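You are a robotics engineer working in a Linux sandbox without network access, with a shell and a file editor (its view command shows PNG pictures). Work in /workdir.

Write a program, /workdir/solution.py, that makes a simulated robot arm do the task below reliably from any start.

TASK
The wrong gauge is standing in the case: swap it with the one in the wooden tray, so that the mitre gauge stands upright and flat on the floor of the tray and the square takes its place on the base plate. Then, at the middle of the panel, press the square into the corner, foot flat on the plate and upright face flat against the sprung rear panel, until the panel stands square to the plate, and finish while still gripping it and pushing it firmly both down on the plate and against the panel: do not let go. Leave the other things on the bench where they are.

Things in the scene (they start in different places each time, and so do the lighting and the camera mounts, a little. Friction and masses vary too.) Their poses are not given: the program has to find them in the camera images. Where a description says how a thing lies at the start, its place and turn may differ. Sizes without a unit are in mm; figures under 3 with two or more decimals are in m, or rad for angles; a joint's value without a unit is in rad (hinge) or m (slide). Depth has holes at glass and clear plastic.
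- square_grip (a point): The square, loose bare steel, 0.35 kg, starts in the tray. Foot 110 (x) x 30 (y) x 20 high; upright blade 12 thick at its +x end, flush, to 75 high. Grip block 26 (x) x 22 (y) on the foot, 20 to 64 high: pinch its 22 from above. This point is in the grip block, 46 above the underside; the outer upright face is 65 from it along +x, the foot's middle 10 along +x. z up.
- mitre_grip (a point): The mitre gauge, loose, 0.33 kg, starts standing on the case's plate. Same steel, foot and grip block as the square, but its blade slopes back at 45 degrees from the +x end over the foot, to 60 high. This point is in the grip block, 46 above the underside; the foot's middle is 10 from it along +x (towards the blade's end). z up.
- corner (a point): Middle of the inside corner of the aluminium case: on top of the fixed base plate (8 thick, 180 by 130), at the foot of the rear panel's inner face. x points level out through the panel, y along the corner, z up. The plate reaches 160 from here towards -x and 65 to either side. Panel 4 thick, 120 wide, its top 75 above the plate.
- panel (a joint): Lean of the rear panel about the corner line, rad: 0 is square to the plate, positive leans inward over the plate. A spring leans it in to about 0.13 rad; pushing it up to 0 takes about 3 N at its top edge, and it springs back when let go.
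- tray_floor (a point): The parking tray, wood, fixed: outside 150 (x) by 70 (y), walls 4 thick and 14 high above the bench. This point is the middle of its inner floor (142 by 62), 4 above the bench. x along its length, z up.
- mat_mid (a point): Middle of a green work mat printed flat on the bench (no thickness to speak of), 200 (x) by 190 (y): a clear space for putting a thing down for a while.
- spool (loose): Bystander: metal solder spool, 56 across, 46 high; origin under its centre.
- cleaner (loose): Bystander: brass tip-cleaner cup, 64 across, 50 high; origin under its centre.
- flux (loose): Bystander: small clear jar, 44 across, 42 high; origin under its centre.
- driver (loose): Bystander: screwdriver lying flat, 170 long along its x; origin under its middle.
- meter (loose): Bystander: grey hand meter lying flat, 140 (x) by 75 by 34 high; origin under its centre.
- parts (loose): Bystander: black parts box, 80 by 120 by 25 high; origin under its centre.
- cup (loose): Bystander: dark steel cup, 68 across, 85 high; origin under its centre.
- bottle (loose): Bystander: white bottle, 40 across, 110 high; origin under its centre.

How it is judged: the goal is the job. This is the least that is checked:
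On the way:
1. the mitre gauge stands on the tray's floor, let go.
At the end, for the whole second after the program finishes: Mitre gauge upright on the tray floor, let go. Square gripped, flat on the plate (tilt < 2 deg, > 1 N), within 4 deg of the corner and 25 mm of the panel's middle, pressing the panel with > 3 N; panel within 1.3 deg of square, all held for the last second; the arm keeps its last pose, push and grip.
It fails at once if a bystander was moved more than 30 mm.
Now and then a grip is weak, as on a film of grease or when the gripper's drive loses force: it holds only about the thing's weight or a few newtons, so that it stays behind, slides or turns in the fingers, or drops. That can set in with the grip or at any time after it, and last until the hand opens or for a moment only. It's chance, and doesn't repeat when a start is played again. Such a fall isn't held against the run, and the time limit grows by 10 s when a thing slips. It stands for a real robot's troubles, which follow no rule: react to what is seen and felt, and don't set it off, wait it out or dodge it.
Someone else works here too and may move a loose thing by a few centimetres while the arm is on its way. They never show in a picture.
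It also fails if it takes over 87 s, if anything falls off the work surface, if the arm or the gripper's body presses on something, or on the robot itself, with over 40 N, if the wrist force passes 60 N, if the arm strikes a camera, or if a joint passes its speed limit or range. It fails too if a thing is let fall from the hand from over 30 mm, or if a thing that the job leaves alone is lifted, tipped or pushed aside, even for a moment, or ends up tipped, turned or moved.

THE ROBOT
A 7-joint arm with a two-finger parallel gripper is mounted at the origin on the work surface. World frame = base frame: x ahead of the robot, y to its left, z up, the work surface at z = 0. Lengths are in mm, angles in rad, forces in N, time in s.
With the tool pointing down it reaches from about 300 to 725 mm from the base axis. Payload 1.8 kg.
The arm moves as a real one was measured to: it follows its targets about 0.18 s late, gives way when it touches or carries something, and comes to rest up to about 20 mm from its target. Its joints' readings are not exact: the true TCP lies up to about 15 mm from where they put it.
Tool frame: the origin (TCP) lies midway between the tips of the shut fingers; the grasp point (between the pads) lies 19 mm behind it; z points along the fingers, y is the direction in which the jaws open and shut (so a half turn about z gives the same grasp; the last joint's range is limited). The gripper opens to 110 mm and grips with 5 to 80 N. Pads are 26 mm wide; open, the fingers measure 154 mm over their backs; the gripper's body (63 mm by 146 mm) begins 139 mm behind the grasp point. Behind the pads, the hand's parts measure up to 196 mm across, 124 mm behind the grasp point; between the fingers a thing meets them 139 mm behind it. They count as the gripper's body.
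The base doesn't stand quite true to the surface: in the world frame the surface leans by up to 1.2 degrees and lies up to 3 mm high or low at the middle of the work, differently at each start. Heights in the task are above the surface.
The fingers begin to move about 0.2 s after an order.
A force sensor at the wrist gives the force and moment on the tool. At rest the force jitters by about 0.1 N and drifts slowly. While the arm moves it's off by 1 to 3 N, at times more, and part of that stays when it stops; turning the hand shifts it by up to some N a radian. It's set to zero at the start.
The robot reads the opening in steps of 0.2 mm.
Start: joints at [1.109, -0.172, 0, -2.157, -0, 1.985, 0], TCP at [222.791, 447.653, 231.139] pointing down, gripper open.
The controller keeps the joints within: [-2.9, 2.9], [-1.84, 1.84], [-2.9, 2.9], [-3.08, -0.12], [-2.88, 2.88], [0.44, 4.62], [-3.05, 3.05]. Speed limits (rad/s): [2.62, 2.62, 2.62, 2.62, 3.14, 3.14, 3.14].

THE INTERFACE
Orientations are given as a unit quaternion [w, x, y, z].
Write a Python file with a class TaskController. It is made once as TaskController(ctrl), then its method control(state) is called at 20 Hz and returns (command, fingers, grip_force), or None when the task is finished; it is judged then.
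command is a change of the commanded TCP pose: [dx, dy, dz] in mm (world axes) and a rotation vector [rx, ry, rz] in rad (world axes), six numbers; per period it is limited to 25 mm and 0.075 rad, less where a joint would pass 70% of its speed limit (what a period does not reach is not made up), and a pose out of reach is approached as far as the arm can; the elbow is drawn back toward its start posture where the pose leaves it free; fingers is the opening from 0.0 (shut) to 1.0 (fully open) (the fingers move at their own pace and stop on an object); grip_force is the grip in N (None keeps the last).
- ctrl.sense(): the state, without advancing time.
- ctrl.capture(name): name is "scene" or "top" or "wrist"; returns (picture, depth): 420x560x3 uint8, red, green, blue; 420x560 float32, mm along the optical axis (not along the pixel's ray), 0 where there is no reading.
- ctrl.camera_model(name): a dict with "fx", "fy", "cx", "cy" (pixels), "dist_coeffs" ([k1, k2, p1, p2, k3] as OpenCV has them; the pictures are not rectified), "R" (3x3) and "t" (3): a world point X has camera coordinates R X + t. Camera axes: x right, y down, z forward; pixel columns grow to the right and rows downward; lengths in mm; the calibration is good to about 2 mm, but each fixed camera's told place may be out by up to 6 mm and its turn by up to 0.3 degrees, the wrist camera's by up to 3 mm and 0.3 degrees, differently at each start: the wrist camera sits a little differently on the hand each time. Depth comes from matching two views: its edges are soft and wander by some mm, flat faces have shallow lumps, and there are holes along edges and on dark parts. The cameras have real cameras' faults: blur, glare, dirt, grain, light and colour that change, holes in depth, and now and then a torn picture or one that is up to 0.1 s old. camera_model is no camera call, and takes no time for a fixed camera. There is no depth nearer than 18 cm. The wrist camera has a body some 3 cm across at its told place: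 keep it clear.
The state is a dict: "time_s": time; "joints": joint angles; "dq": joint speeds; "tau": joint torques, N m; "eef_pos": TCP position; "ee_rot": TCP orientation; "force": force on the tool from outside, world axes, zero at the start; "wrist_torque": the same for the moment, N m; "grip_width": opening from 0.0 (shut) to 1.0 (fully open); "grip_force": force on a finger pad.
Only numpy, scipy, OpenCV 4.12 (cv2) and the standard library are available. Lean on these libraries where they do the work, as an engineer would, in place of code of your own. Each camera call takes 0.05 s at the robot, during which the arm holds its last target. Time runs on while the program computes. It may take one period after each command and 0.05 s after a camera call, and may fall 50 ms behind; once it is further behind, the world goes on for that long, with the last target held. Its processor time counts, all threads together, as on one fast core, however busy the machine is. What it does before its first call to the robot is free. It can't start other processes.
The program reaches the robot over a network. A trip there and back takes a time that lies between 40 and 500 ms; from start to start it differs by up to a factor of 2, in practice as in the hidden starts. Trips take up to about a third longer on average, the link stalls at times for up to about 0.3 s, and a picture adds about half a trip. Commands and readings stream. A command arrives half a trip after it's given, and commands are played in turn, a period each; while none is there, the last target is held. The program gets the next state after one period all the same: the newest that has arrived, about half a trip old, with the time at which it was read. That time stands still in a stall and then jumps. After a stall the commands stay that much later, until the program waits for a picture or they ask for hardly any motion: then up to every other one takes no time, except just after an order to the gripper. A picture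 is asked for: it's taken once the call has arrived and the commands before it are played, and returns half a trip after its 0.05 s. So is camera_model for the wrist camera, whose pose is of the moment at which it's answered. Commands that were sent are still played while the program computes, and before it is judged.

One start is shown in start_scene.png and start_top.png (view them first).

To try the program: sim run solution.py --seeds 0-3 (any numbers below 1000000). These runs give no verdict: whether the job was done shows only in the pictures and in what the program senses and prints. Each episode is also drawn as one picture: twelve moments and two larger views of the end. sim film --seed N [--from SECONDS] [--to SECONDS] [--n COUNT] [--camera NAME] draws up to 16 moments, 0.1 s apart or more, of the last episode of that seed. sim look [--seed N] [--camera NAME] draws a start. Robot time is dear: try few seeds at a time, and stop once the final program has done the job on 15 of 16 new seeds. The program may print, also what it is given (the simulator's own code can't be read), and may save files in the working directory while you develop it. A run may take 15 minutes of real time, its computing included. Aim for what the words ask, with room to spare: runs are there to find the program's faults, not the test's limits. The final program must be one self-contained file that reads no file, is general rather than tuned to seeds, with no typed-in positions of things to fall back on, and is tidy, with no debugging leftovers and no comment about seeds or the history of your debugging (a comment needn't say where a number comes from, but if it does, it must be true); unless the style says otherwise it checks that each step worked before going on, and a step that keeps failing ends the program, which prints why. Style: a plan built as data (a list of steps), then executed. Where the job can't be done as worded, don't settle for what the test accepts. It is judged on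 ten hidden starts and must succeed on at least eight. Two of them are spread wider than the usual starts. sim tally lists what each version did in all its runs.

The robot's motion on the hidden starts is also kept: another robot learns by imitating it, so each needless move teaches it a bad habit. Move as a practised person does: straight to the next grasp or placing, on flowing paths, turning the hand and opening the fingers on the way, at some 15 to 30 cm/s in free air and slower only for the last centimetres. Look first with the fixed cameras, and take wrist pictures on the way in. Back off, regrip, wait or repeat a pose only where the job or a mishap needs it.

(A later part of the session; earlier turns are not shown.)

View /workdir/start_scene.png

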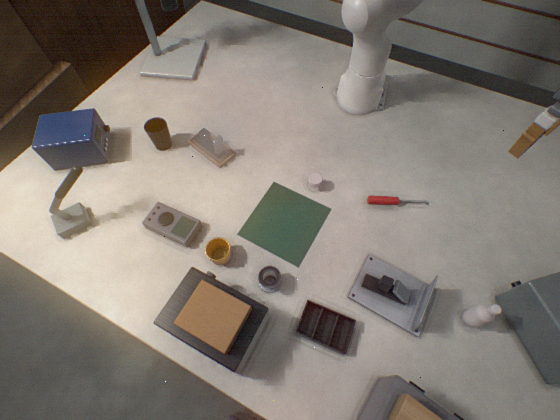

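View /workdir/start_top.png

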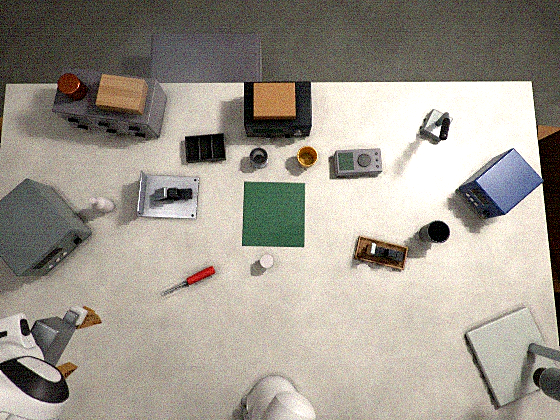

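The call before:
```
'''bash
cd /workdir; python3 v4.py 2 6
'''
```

```text
 0.00 gomitre  cmd  222.8  447.6  231.1 | e   -0.2   -0.4   -1.5 | r  -0.14   0.07  -0.00 | F    0.0    0.0    0.0 | M   0.00   0.01  -0.00 | 110.0 0
 1.29 gomitre  cmd  225.6  445.0  230.2 | e   -3.0    2.2   -0.5 | r  -0.14   0.07  -0.43 | F   -0.0   -0.0    0.1 | M   0.00  -0.01  -0.01 | 107.0 0
 1.60 gomitre  cmd  237.6  433.6  225.9 | e  -14.0   12.4    3.1 | r  -0.21   0.13  -2.39 | F   -0.1    0.4    0.1 | M   0.02   0.04   0.01 | 66.2 0
 1.90 gomitre  cmd  260.7  411.9  217.8 | e  -26.9   24.0    5.8 | r  -0.61   0.57  -4.41 | F   -0.7   -0.0    1.1 | M   0.04   0.02  -0.00 | 66.0 0
 2.20 gomitre  cmd  292.1  382.1  206.7 | e  -33.6   34.4    6.2 | r  -0.70   1.00  -5.85 | F   -0.3    1.0   -0.6 | M   0.04  -0.02  -0.01 | 66.0 0
 2.50 gomitre  cmd  326.7  349.5  194.5 | e  -35.0   37.3    6.7 | r  -0.72   1.07  -6.45 | F   -0.1   -0.1    0.0 | M   0.01  -0.04   0.00 | 66.0 0
 2.80 gomitre  cmd  358.1  319.8  183.4 | e  -31.7   33.3    6.2 | r  -0.57   1.08  -6.08 | F   -0.5   -0.1   -1.2 | M  -0.03  -0.06  -0.01 | 66.0 0
 3.10 gomitre  cmd  381.2  298.0  175.2 | e  -25.6   23.9    5.5 | r  -0.21   1.05  -4.87 | F    0.4    0.2   -0.4 | M  -0.06  -0.06  -0.00 | 66.0 0
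 3.40 gomitre  cmd  393.2  286.6  171.0 | e  -17.5   12.8    4.5 | r   0.15   0.95  -3.20 | F    0.1   -0.3    0.2 | M  -0.09  -0.07  -0.00 | 66.0 0
 3.69 gomitre  cmd  396.0  284.0  170.0 | e   -9.0    4.2    0.7 | r   0.09   0.88  -1.75 | F    0.1   -0.3    0.3 | M  -0.08  -0.05  -0.01 | 66.0 0
 3.99 gomitre  cmd  396.0  284.0  170.0 | e   -5.3    0.1   -0.9 | r  -0.00   0.85  -1.23 | F    0.2   -0.0   -0.2 | M  -0.08  -0.04   0.02 | 66.0 0
 4.30 gomitre  cmd  396.0  284.0  170.0 | e   -5.2    0.0   -0.6 | r  -0.13   0.71  -1.10 | F    0.1   -0.1    0.1 | M  -0.04  -0.02   0.01 | 66.0 0
 4.82 gomitre  cmd  396.0  284.0  158.3 | e   -4.6   -0.8   11.2 | r  -0.28   0.58  -1.04 | F    0.1    0.2    0.2 | M  -0.04  -0.03  -0.01 | 66.0 0
 5.12 gomitre  cmd  396.0  284.0  116.7 | e   -2.5   -0.5   43.3 | r  -0.25   0.22  -0.99 | F   -0.0   -0.7    0.6 | M  -0.04  -0.00   0.00 | 66.0 0
 5.42 gomitre  cmd  396.0  284.0  105.0 | e   -1.6   -2.4   12.6 | r  -0.74   0.02  -0.81 | F   -0.8    0.7   -0.7 | M  -0.02  -0.00  -0.00 | 66.0 0
 5.71 gomitre  cmd  396.0  284.0  105.0 | e   -1.7   -4.0   -4.6 | r  -1.25   0.24  -0.74 | F    0.2   -0.2    0.6 | M  -0.01   0.02   0.01 | 66.0 0
 6.02 gomitre  cmd  396.0  284.0  105.3 | e   -1.2   -4.0   -4.8 | r  -1.24   0.16  -0.73 | F   -0.1   -0.0    0.2 | M  -0.00  -0.01   0.01 | 66.0 0
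 6.51 gomitre  cmd  396.0  284.0  147.5 | e   -1.2   -3.9  -46.9 | r  -1.24   0.15  -0.72 | F   -0.1   -0.0    0.0 | M  -0.00   0.02  -0.00 | 66.0 0
 6.82 gosquare cmd  396.0  284.0  170.0 | e    2.0   -0.8  -40.8 | r  -0.83  -0.18  -0.73 | F    1.9    0.6    0.1 | M  -0.01   0.01   0.01 | 66.0 0
 7.12 gosquare cmd  398.1  275.5  170.0 | e    1.2    9.0   -3.6 | r  -0.08  -0.88  -0.47 | F    0.1   -0.1    0.9 | M  -0.06   0.07   0.00 | 66.0 0
 7.42 gosquare cmd  407.0  238.8  170.0 | e   -4.8   39.0   -3.9 | r  -0.26  -0.69   0.58 | F   -0.1    0.1    0.0 | M   0.02   0.05  -0.01 | 66.0 0
 7.72 gosquare cmd  424.0  168.5  170.0 | e   -9.8   76.0   -7.8 | r  -0.41  -0.10   1.79 | F   -0.3    0.2   -1.2 | M   0.07   0.03  -0.00 | 66.0 0
 8.02 gosquare cmd  447.2   72.6  170.0 | e  -14.8  103.4   -7.1 | r   0.14   0.21   2.61 | F   -0.2    0.6    1.0 | M   0.00  -0.00   0.00 | 66.0 0
 8.32 gosquare cmd  472.8  -32.6  170.0 | e  -17.6  106.4   -5.9 | r   0.27   0.03   2.82 | F    0.0    0.2    0.3 | M  -0.07  -0.02  -0.00 | 66.0 0
 8.62 gosquare cmd  496.0 -128.5  170.0 | e  -28.8   98.1   -4.4 | r   0.95  -0.33   2.58 | F    0.1   -0.6   -1.1 | M  -0.13   0.08   0.01 | 66.0 0
 8.92 gosquare cmd  513.0 -198.8  170.0 | e  -26.5   72.8   -1.0 | r  -0.01  -0.98   2.01 | F   -0.5   -0.3   -0.2 | M  -0.16   0.09  -0.00 | 66.0 0
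 9.22 gosquare cmd  521.9 -235.5  170.0 | e  -16.4   37.6   -3.5 | r  -0.45  -0.86   0.66 | F    1.1   -0.6   -1.6 | M  -0.14   0.07   0.00 | 66.0 0
 9.52 gosquare cmd  524.0 -244.0  170.0 | e   -9.0    8.1   -4.9 | r  -0.79  -0.43  -0.46 | F   -0.2   -1.2   -0.3 | M  -0.15   0.05  -0.01 | 66.0 0
 9.82 gosquare cmd  524.0 -244.0  170.0 | e   -5.1   -0.5   -5.1 | r  -0.91  -0.21  -0.77 | F   -0.0   -0.2   -0.4 | M  -0.07   0.06   0.01 | 66.0 0
10.12 gosquare cmd  524.0 -244.0  170.0 | e   -3.9    1.1   -5.1 | r  -0.74  -0.25  -0.62 | F    0.1   -0.2   -0.2 | M  -0.03   0.06  -0.01 | 66.0 0
10.72 gosquare cmd  524.0 -244.0  158.3 | e   -3.2    1.9    6.1 | r  -0.46  -0.34  -0.61 | F    0.1    0.1   -0.1 | M  -0.07   0.07   0.00 | 66.0 0
11.01 gosquare cmd  524.0 -244.0  116.7 | e   -4.7    2.6   41.7 | r  -0.25   0.19  -0.61 | F   -0.0   -0.1    1.4 | M  -0.03   0.07  -0.00 | 66.0 0
11.31 gosquare cmd  524.0 -244.0  105.0 | e   -4.7   -0.1   14.0 | r  -0.61   0.95  -0.66 | F   -0.4   -0.4   -0.3 | M  -0.06   0.00   0.00 | 66.0 0
11.61 gosquare cmd  524.0 -244.0  105.0 | e   -5.5   -0.1   -5.8 | r  -0.54   1.44  -0.65 | F    0.0    0.2    0.4 | M  -0.06  -0.04  -0.00 | 66.0 0
11.92 down     cmd  524.0 -244.0  104.9 | e   -4.8    0.3   -6.1 | r  -0.33   1.27  -0.68 | F   -0.0    0.1    0.4 | M  -0.08  -0.01   0.01 | 66.0 0
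12.43 down     cmd  525.1 -244.1   90.0 | e   -5.2    1.4    8.4 | r  -0.10   1.16  -0.66 | F   -0.1   -0.2    0.2 | M  -0.07   0.01  -0.01 | 66.0 0
12.72 down     cmd  527.7 -244.2   56.3 | e   -6.0    1.6   36.1 | r  -0.16   0.75  -0.62 | F    0.8   -0.5    1.5 | M  -0.06   0.02  -0.01 | 66.0 0
13.03 down     cmd  528.8 -244.3   41.4 | e   -6.2    0.8   15.4 | r  -0.44   0.96  -0.46 | F   -0.1    0.1   -0.2 | M  -0.05   0.02   0.01 | 66.0 0
13.33 down     cmd  528.8 -244.3   41.3 | e   -5.8    0.7   -4.3 | r  -0.39   1.26  -0.38 | F   -0.0    0.0   -0.5 | M  -0.07   0.00  -0.00 | 66.0 0
13.63 down     cmd  528.8 -244.3   41.3 | e   -5.2    1.1   -4.5 | r  -0.23   1.12  -0.42 | F    0.2   -0.2    0.3 | M  -0.08   0.01   0.00 | 66.0 0
14.14 close    cmd  528.8 -244.3   41.3 | e   -4.8    2.0   -4.8 | r  -0.02   1.03  -0.44 | F    0.2    0.1    0.3 | M  -0.07   0.02  -0.01 | 66.0 0
14.44 close    cmd  528.8 -244.3   41.3 | e   -2.9    1.8   -4.8 | r  -0.02   0.72  -0.44 | F   -1.5   -0.0    3.4 | M  -0.15   0.49   0.01 | 19.7 40
14.73 close    cmd  528.8 -244.3   41.3 | e   -3.0    1.8   -4.8 | r   0.09   0.67  -0.50 | F   -0.8   -0.0    2.3 | M  -0.15   0.26   0.02 | 19.7 40
15.04 close    cmd  528.8 -244.3   41.3 | e   -2.9    1.9   -4.8 | r   0.21   0.62  -0.56 | F   -0.9   -0.3    2.3 | M  -0.24   0.31   0.03 | 19.7 40
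15.34 close    cmd  528.8 -244.3   41.3 | e   -2.9    1.9   -4.8 | r   0.31   0.58  -0.62 | F   -1.0   -0.4    2.4 | M  -0.35   0.37   0.05 | 19.7 40
15.85 lift     cmd  528.8 -244.3   53.9 | e   -2.9    1.9  -17.4 | r   0.39   0.54  -0.63 | F   -1.2   -0.5    2.2 | M  -0.41   0.38   0.04 | 19.7 40
16.15 lift     cmd  528.8 -244.3   98.7 | e   -1.6    2.6  -58.8 | r   0.39   0.33  -0.52 | F   -0.3   -0.4   -4.9 | M  -0.16   0.00  -0.01 | 19.7 40
16.44 lift     cmd  528.8 -244.3  111.3 | e    0.5    5.1  -32.2 | r   0.66   0.14  -0.27 | F    0.2    0.1   -3.0 | M  -0.13   0.03   0.01 | 19.7 40
16.75 lift     cmd  528.8 -244.3  111.3 | e    0.5    4.6  -10.0 | r   0.56  -0.34  -0.26 | F   -0.3   -0.1   -3.4 | M  -0.12   0.13   0.00 | 19.7 40
17.05 lift     cmd  528.8 -244.3  111.3 | e   -0.1    4.9  -10.2 | r   0.60  -0.24  -0.21 | F   -0.0   -0.1   -3.4 | M  -0.13   0.05  -0.00 | 19.7 40
17.66 carry    cmd  528.8 -243.1  111.3 | e   -0.1    3.7  -10.2 | r   0.61  -0.24  -0.27 | F   -0.0   -0.1   -3.6 | M  -0.14   0.05  -0.00 | 19.7 40
17.97 carry    cmd  528.9 -219.0  111.3 | e    0.2  -19.2  -10.2 | r   0.61  -0.22  -2.07 | F   -0.2   -0.5   -3.5 | M  -0.23   0.07   0.00 | 19.7 40
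18.26 carry    cmd  529.2 -159.6  111.3 | e    3.5  -59.7  -13.2 | r   0.91   0.17  -4.98 | F    0.9   -0.9   -2.8 | M  -0.34   0.00  -0.00 | 19.7 40
18.57 carry    cmd  529.6  -84.7  111.3 | e    3.8  -71.6  -14.9 | r   1.45   1.09  -5.54 | F    0.3    0.8   -4.4 | M  -0.27  -0.06   0.01 | 19.7 40
18.87 carry    cmd  529.9  -25.3  111.3 | e    1.3  -51.0  -12.1 | r   1.49   1.51  -4.18 | F    1.0    0.5   -4.0 | M  -0.09  -0.10  -0.02 | 19.7 40
19.17 carry    cmd  530.0   -1.2  111.3 | e   -1.6  -15.9  -12.0 | r   1.39   1.61  -1.38 | F   -0.3    2.1   -2.8 | M   0.13  -0.06  -0.01 | 19.7 40
19.46 carry    cmd  530.0    0.0  111.3 | e   -2.6   -5.2  -12.3 | r   1.24   1.64  -0.24 | F    0.2   -0.4   -3.7 | M  -0.25  -0.09   0.00 | 19.7 40
19.77 carry    cmd  530.0    0.0  111.3 | e   -2.5    4.9  -12.3 | r   1.22   1.63   0.78 | F    0.3    0.4   -3.1 | M  -0.13  -0.11  -0.02 | 19.7 40
20.07 carry    cmd  530.0    0.0  111.3 | e   -2.5    4.5  -12.3 | r   1.19   1.64   0.76 | F    0.1    0.0   -3.2 | M  -0.20  -0.10  -0.00 | 19.7 40
20.72 lower    cmd  530.0    0.0  102.3 | e   -2.5    4.1   -3.4 | r   1.10   1.64   0.75 | F    0.1    0.1   -3.5 | M  -0.16  -0.10  -0.00 | 19.7 40
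21.02 lower    cmd  530.0    0.0   70.3 | e   -3.5    3.8   23.1 | r   1.04   1.26   0.72 | F    0.3    0.8   -2.0 | M  -0.17  -0.10  -0.00 | 19.7 40
21.32 lower    cmd  530.0    0.0   60.6 | e   -7.1    3.7    6.3 | r   1.02   1.08   0.75 | F   -0.5    1.0   -3.1 | M  -0.17  -0.05  -0.00 | 19.7 40
21.62 lower    cmd  530.0    0.0   56.4 | e   -7.9    3.7   -5.8 | r   1.06   1.43   0.74 | F   -0.1    0.2   -3.8 | M  -0.17  -0.08  -0.02 | 19.7 40
21.93 lower    cmd  530.0    0.0   52.2 | e   -6.7    3.5   -1.8 | r   0.99   1.24   0.76 | F    0.1   -0.0   -3.0 | M  -0.16  -0.08   0.00 | 19.7 40
22.23 lower    cmd  530.0    0.0   48.0 | e   -6.7    3.4   -1.6 | r   0.95   1.23   0.75 | F    0.2   -0.0   -3.2 | M  -0.17  -0.07  -0.01 | 19.7 40
22.52 lower    cmd  530.0    0.0   43.8 | e   -6.7    3.2   -2.0 | r   0.93   1.25   0.74 | F    0.0   -0.0   -3.3 | M  -0.15  -0.07  -0.01 | 19.7 40
22.82 lower    cmd  530.0    0.0   39.6 | e   -6.6    3.1   -1.7 | r   0.90   1.24   0.74 | F    0.2    0.0   -2.9 | M  -0.16  -0.08  -0.00 | 19.7 40
23.12 lower    cmd  530.0    0.0   35.4 | e   -6.6    3.3    0.6 | r   0.85   1.24   0.73 | F   -0.9    0.1   -0.4 | M  -0.21   0.23  -0.02 | 19.7 40
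23.43 lower    cmd  530.0    0.0   31.2 | e   -6.6    3.6    4.5 | r   0.80   1.18   0.69 | F   -1.8    0.6    2.7 | M  -0.14   0.56  -0.06 | 19.7 40
23.73 lower    cmd  530.0    0.0   27.0 | e   -6.6    3.8    8.4 | r   0.77   1.16   0.69 | F   -3.0    0.7    5.9 | M  -0.14   0.95  -0.05 | 19.7 40
24.02 lower    cmd  530.0    0.0   22.8 | e   -6.6    3.8   12.6 | r   0.73   1.15   0.71 | F   -4.1    0.9    9.2 | M  -0.10   1.32  -0.03 | 19.7 40
24.32 lower    cmd  530.0    0.0   18.6 | e   -6.7    3.8   16.7 | r   0.70   1.15   0.71 | F   -5.0    1.0   12.6 | M  -0.05   1.72  -0.03 | 19.7 40
24.62 rest     cmd  530.0    0.0   15.1 | e   -6.7    3.8   20.1 | r   0.68   1.14   0.71 | F   -5.7    0.9   15.2 | M  -0.02   2.04  -0.02 | 19.7 40
24.93 rest     cmd  530.0    0.0   15.1 | e   -6.7    3.8   20.1 | r   0.65   1.13   0.71 | F   -6.3    1.0   17.7 | M   0.04   2.31  -0.02 | 19.7 40
25.22 rest     cmd  530.0    0.0   15.1 | e   -6.7    3.8   20.1 | r   0.63   1.13   0.72 | F   -6.4    1.1   17.9 | M   0.04   2.33  -0.03 | 19.7 40
25.82 rot0     cmd  530.0    0.0   15.1 | e   -6.7    3.8   20.1 | r   0.60   1.02   0.74 | F   -6.5    1.0   18.1 | M   0.06   2.36  -0.03 | 19.7 40
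26.12 rot0     cmd  530.0    0.0   15.1 | e   -6.7    3.8   20.1 | r   0.60  -0.28   0.74 | F   -6.6    0.9   18.3 | M   0.06   2.37  -0.02 | 19.7 40
26.37 rot0     cmd  530.0    0.0   15.1 | e   -6.7    3.8   20.0 | r   0.60  -1.15   0.74 | F   -6.2    0.9   18.0 | M   0.04   2.21  -0.03 | 19.7 40
26.72 rot0     cmd  530.0    0.0   15.1 | e   -6.7    3.8   20.1 | r   0.59  -1.00   0.74 | F   -4.7    0.7   14.9 | M   0.04   1.64  -0.04 | 19.7 40
27.02 rot0     cmd  530.0    0.0   15.1 | e   -6.6    3.7   20.1 | r   0.57  -0.68   0.75 | F   -4.7    0.8   15.0 | M   0.06   1.69  -0.05 | 19.7 40
27.32 rot0     cmd  530.0    0.0   15.1 | e   -6.6    3.7   20.1 | r   0.56   0.52   0.76 | F   -4.7    0.9   15.2 | M   0.08   1.71  -0.06 | 19.7 40
27.61 rot0     cmd  530.0    0.0   15.1 | e   -6.6    3.7   20.1 | r   0.53   2.30   0.77 | F   -5.6    0.9   15.7 | M   0.11   1.95  -0.04 | 19.7 40
27.92 rot0     cmd  530.0    0.0   15.1 | e   -6.8    3.9   20.0 | r   0.50   2.87   0.79 | F   -8.2    1.4   19.8 | M   0.22   2.93  -0.03 | 19.7 40
28.23 rot0     cmd  530.0    0.0   15.1 | e   -7.4    4.2   19.8 | r   0.46   1.72   0.83 | F   -7.2    1.3   18.6 | M   0.28   2.74   0.02 | 19.7 40
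28.52 rot0     cmd  530.0    0.0   15.1 | e   -7.3    4.2   19.8 | r   0.45   1.42   0.84 | F   -7.4    1.4   19.6 | M   0.31   2.84   0.05 | 19.7 40
28.82 rot0     cmd  530.0    0.0   15.1 | e   -7.3    4.2   19.8 | r   0.45   0.54   0.84 | F   -7.4    1.4   19.5 | M   0.33   2.83   0.03 | 19.7 40
29.12 rot0     cmd  530.0    0.0   15.1 | e   -7.3    4.2   19.8 | r   0.45  -0.76   0.84 | F   -7.3    1.3   19.6 | M   0.30   2.82   0.05 | 19.7 40
29.41 rot1     cmd  530.0    0.0   15.1 | e   -7.4    4.2   19.8 | r   0.34  -0.84   0.84 | F   -4.6    1.3   15.0 | M   0.25   1.86   0.03 | 19.7 40
29.73 rot1     cmd  530.0    0.0   15.1 | e   -7.4    4.2   19.8 | r  -0.96  -0.77   0.82 | F   -5.1    1.7   15.4 | M   0.37   1.87   0.03 | 19.7 40
30.02 rot1     cmd  530.0    0.0   15.1 | e   -7.4    4.3   19.9 | r  -1.52  -0.75   0.28 | F   -4.8    0.7   14.6 | M   0.09   1.75   0.23 | 19.7 40
30.32 rot1     cmd  530.0    0.0   15.1 | e   -7.0    4.3   19.9 | r  -0.81  -0.76  -0.20 | F   -4.5    1.6   14.9 | M   0.20   1.77   0.14 | 19.7 40
30.62 rot1     cmd  530.0    0.0   15.1 | e   -7.0    4.3   19.9 | r  -0.59  -0.76  -0.22 | F   -4.9    1.6   15.0 | M   0.13   1.83   0.16 | 19.7 40
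30.93 rot1     cmd  530.0    0.0   15.1 | e   -7.0    4.3   19.9 | r   0.61  -0.76  -0.21 | F   -5.0    1.5   15.0 | M   0.14   1.83   0.16 | 19.7 40
31.22 rot1     cmd  530.0    0.0   15.1 | e   -7.0    4.3   19.9 | r   2.40  -0.76  -0.20 | F   -5.1    1.6   15.0 | M   0.14   1.82   0.16 | 19.7 40
31.52 rot1     cmd  530.0    0.0   15.1 | e   -7.0    4.3   19.9 | r   3.29  -0.75   0.27 | F   -4.7    0.7   15.0 | M  -0.01   1.81  -0.04 | 19.7 40
31.82 rot1     cmd  530.0    0.0   15.1 | e   -6.9    4.0   19.8 | r   1.99  -0.74   0.43 | F   -4.3   -0.1   14.5 | M   0.08   1.68  -0.01 | 19.7 40
32.12 rot1     cmd  530.0    0.0   15.1 | e   -6.8    3.9   19.7 | r   1.13  -0.74   0.63 | F   -4.8   -0.1   14.3 | M   0.10   1.64   0.01 | 19.7 40
32.42 rot1     cmd  530.0    0.0   15.1 | e   -6.8    3.9   19.7 | r   0.18  -0.75   0.64 | F   -4.5    0.2   14.5 | M   0.21   1.66   0.00 | 19.7 40
32.73 rot1     cmd  530.0    0.0   15.1 | e   -6.8    3.8   19.7 | r  -1.12  -0.76   0.63 | F   -4.7    1.3   14.7 | M   0.58   1.66   0.02 | 19.7 40
33.02 slide    cmd  530.0    0.2   15.1 | e   -6.8    3.7   19.7 | r  -0.82  -0.75   0.09 | F   -4.8    1.0   14.7 | M   0.40   1.69   0.26 | 19.7 40
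33.33 slide    cmd  530.0    4.1   15.1 | e   -6.8   -0.1   19.7 | r  -0.67  -0.75   0.06 | F   -5.2    1.0   15.3 | M   0.31   1.81   0.26 | 19.7 40
33.62 slide    cmd  530.0   12.5   15.1 | e   -6.8   -8.6   19.7 | r  -0.67  -0.75   0.06 | F   -5.1    0.3   15.2 | M   0.12   1.80   0.26 | 19.7 40
33.92 slide    cmd  530.0   20.9   15.1 | e   -6.8  -16.7   19.7 | r  -0.67  -0.75   0.09 | F   -5.2   -3.7   15.3 | M  -1.19   1.79   0.24 | 19.7 40
34.22 slide    cmd  530.0   24.8   15.1 | e   -6.8  -20.4   19.7 | r  -0.67  -0.75   0.11 | F   -4.8   -6.9   15.0 | M  -2.35   1.77   0.24 | 19.7 40
34.47 slide    cmd  530.0   25.0   15.1 | e   -6.8  -20.6   19.7 | r  -0.67  -0.75   0.11 | F   -4.8   -8.0   15.1 | M  -2.69   1.77   0.23 | 19.7 40
34.82 slide    cmd  530.0   25.0   15.1 | e   -6.8  -20.6   19.7 | r  -0.67  -0.75   0.11 | F   -4.9   -8.4   15.0 | M  -2.75   1.78   0.23 | 19.7 40
35.12 open     cmd  530.0   25.0   15.1 | e   -6.8  -20.6   19.7 | r  -0.67  -0.75   0.12 | F   -5.1   -8.4   15.2 | M  -2.78   1.76   0.23 | 19.7 40
35.42 open     cmd  530.0   25.0   15.1 | e  -10.7   -8.5    5.2 | r  -0.55   0.28   1.02 | F   -0.9    1.2   -0.2 | M   0.03   0.03   0.01 | 64.0 0
35.73 open     cmd  530.0   25.0   15.1 | e  -10.3   -3.1   -4.3 | r  -0.52   0.75   1.33 | F   -0.2   -0.3   -0.1 | M  -0.12   0.01  -0.00 | 66.0 0
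```

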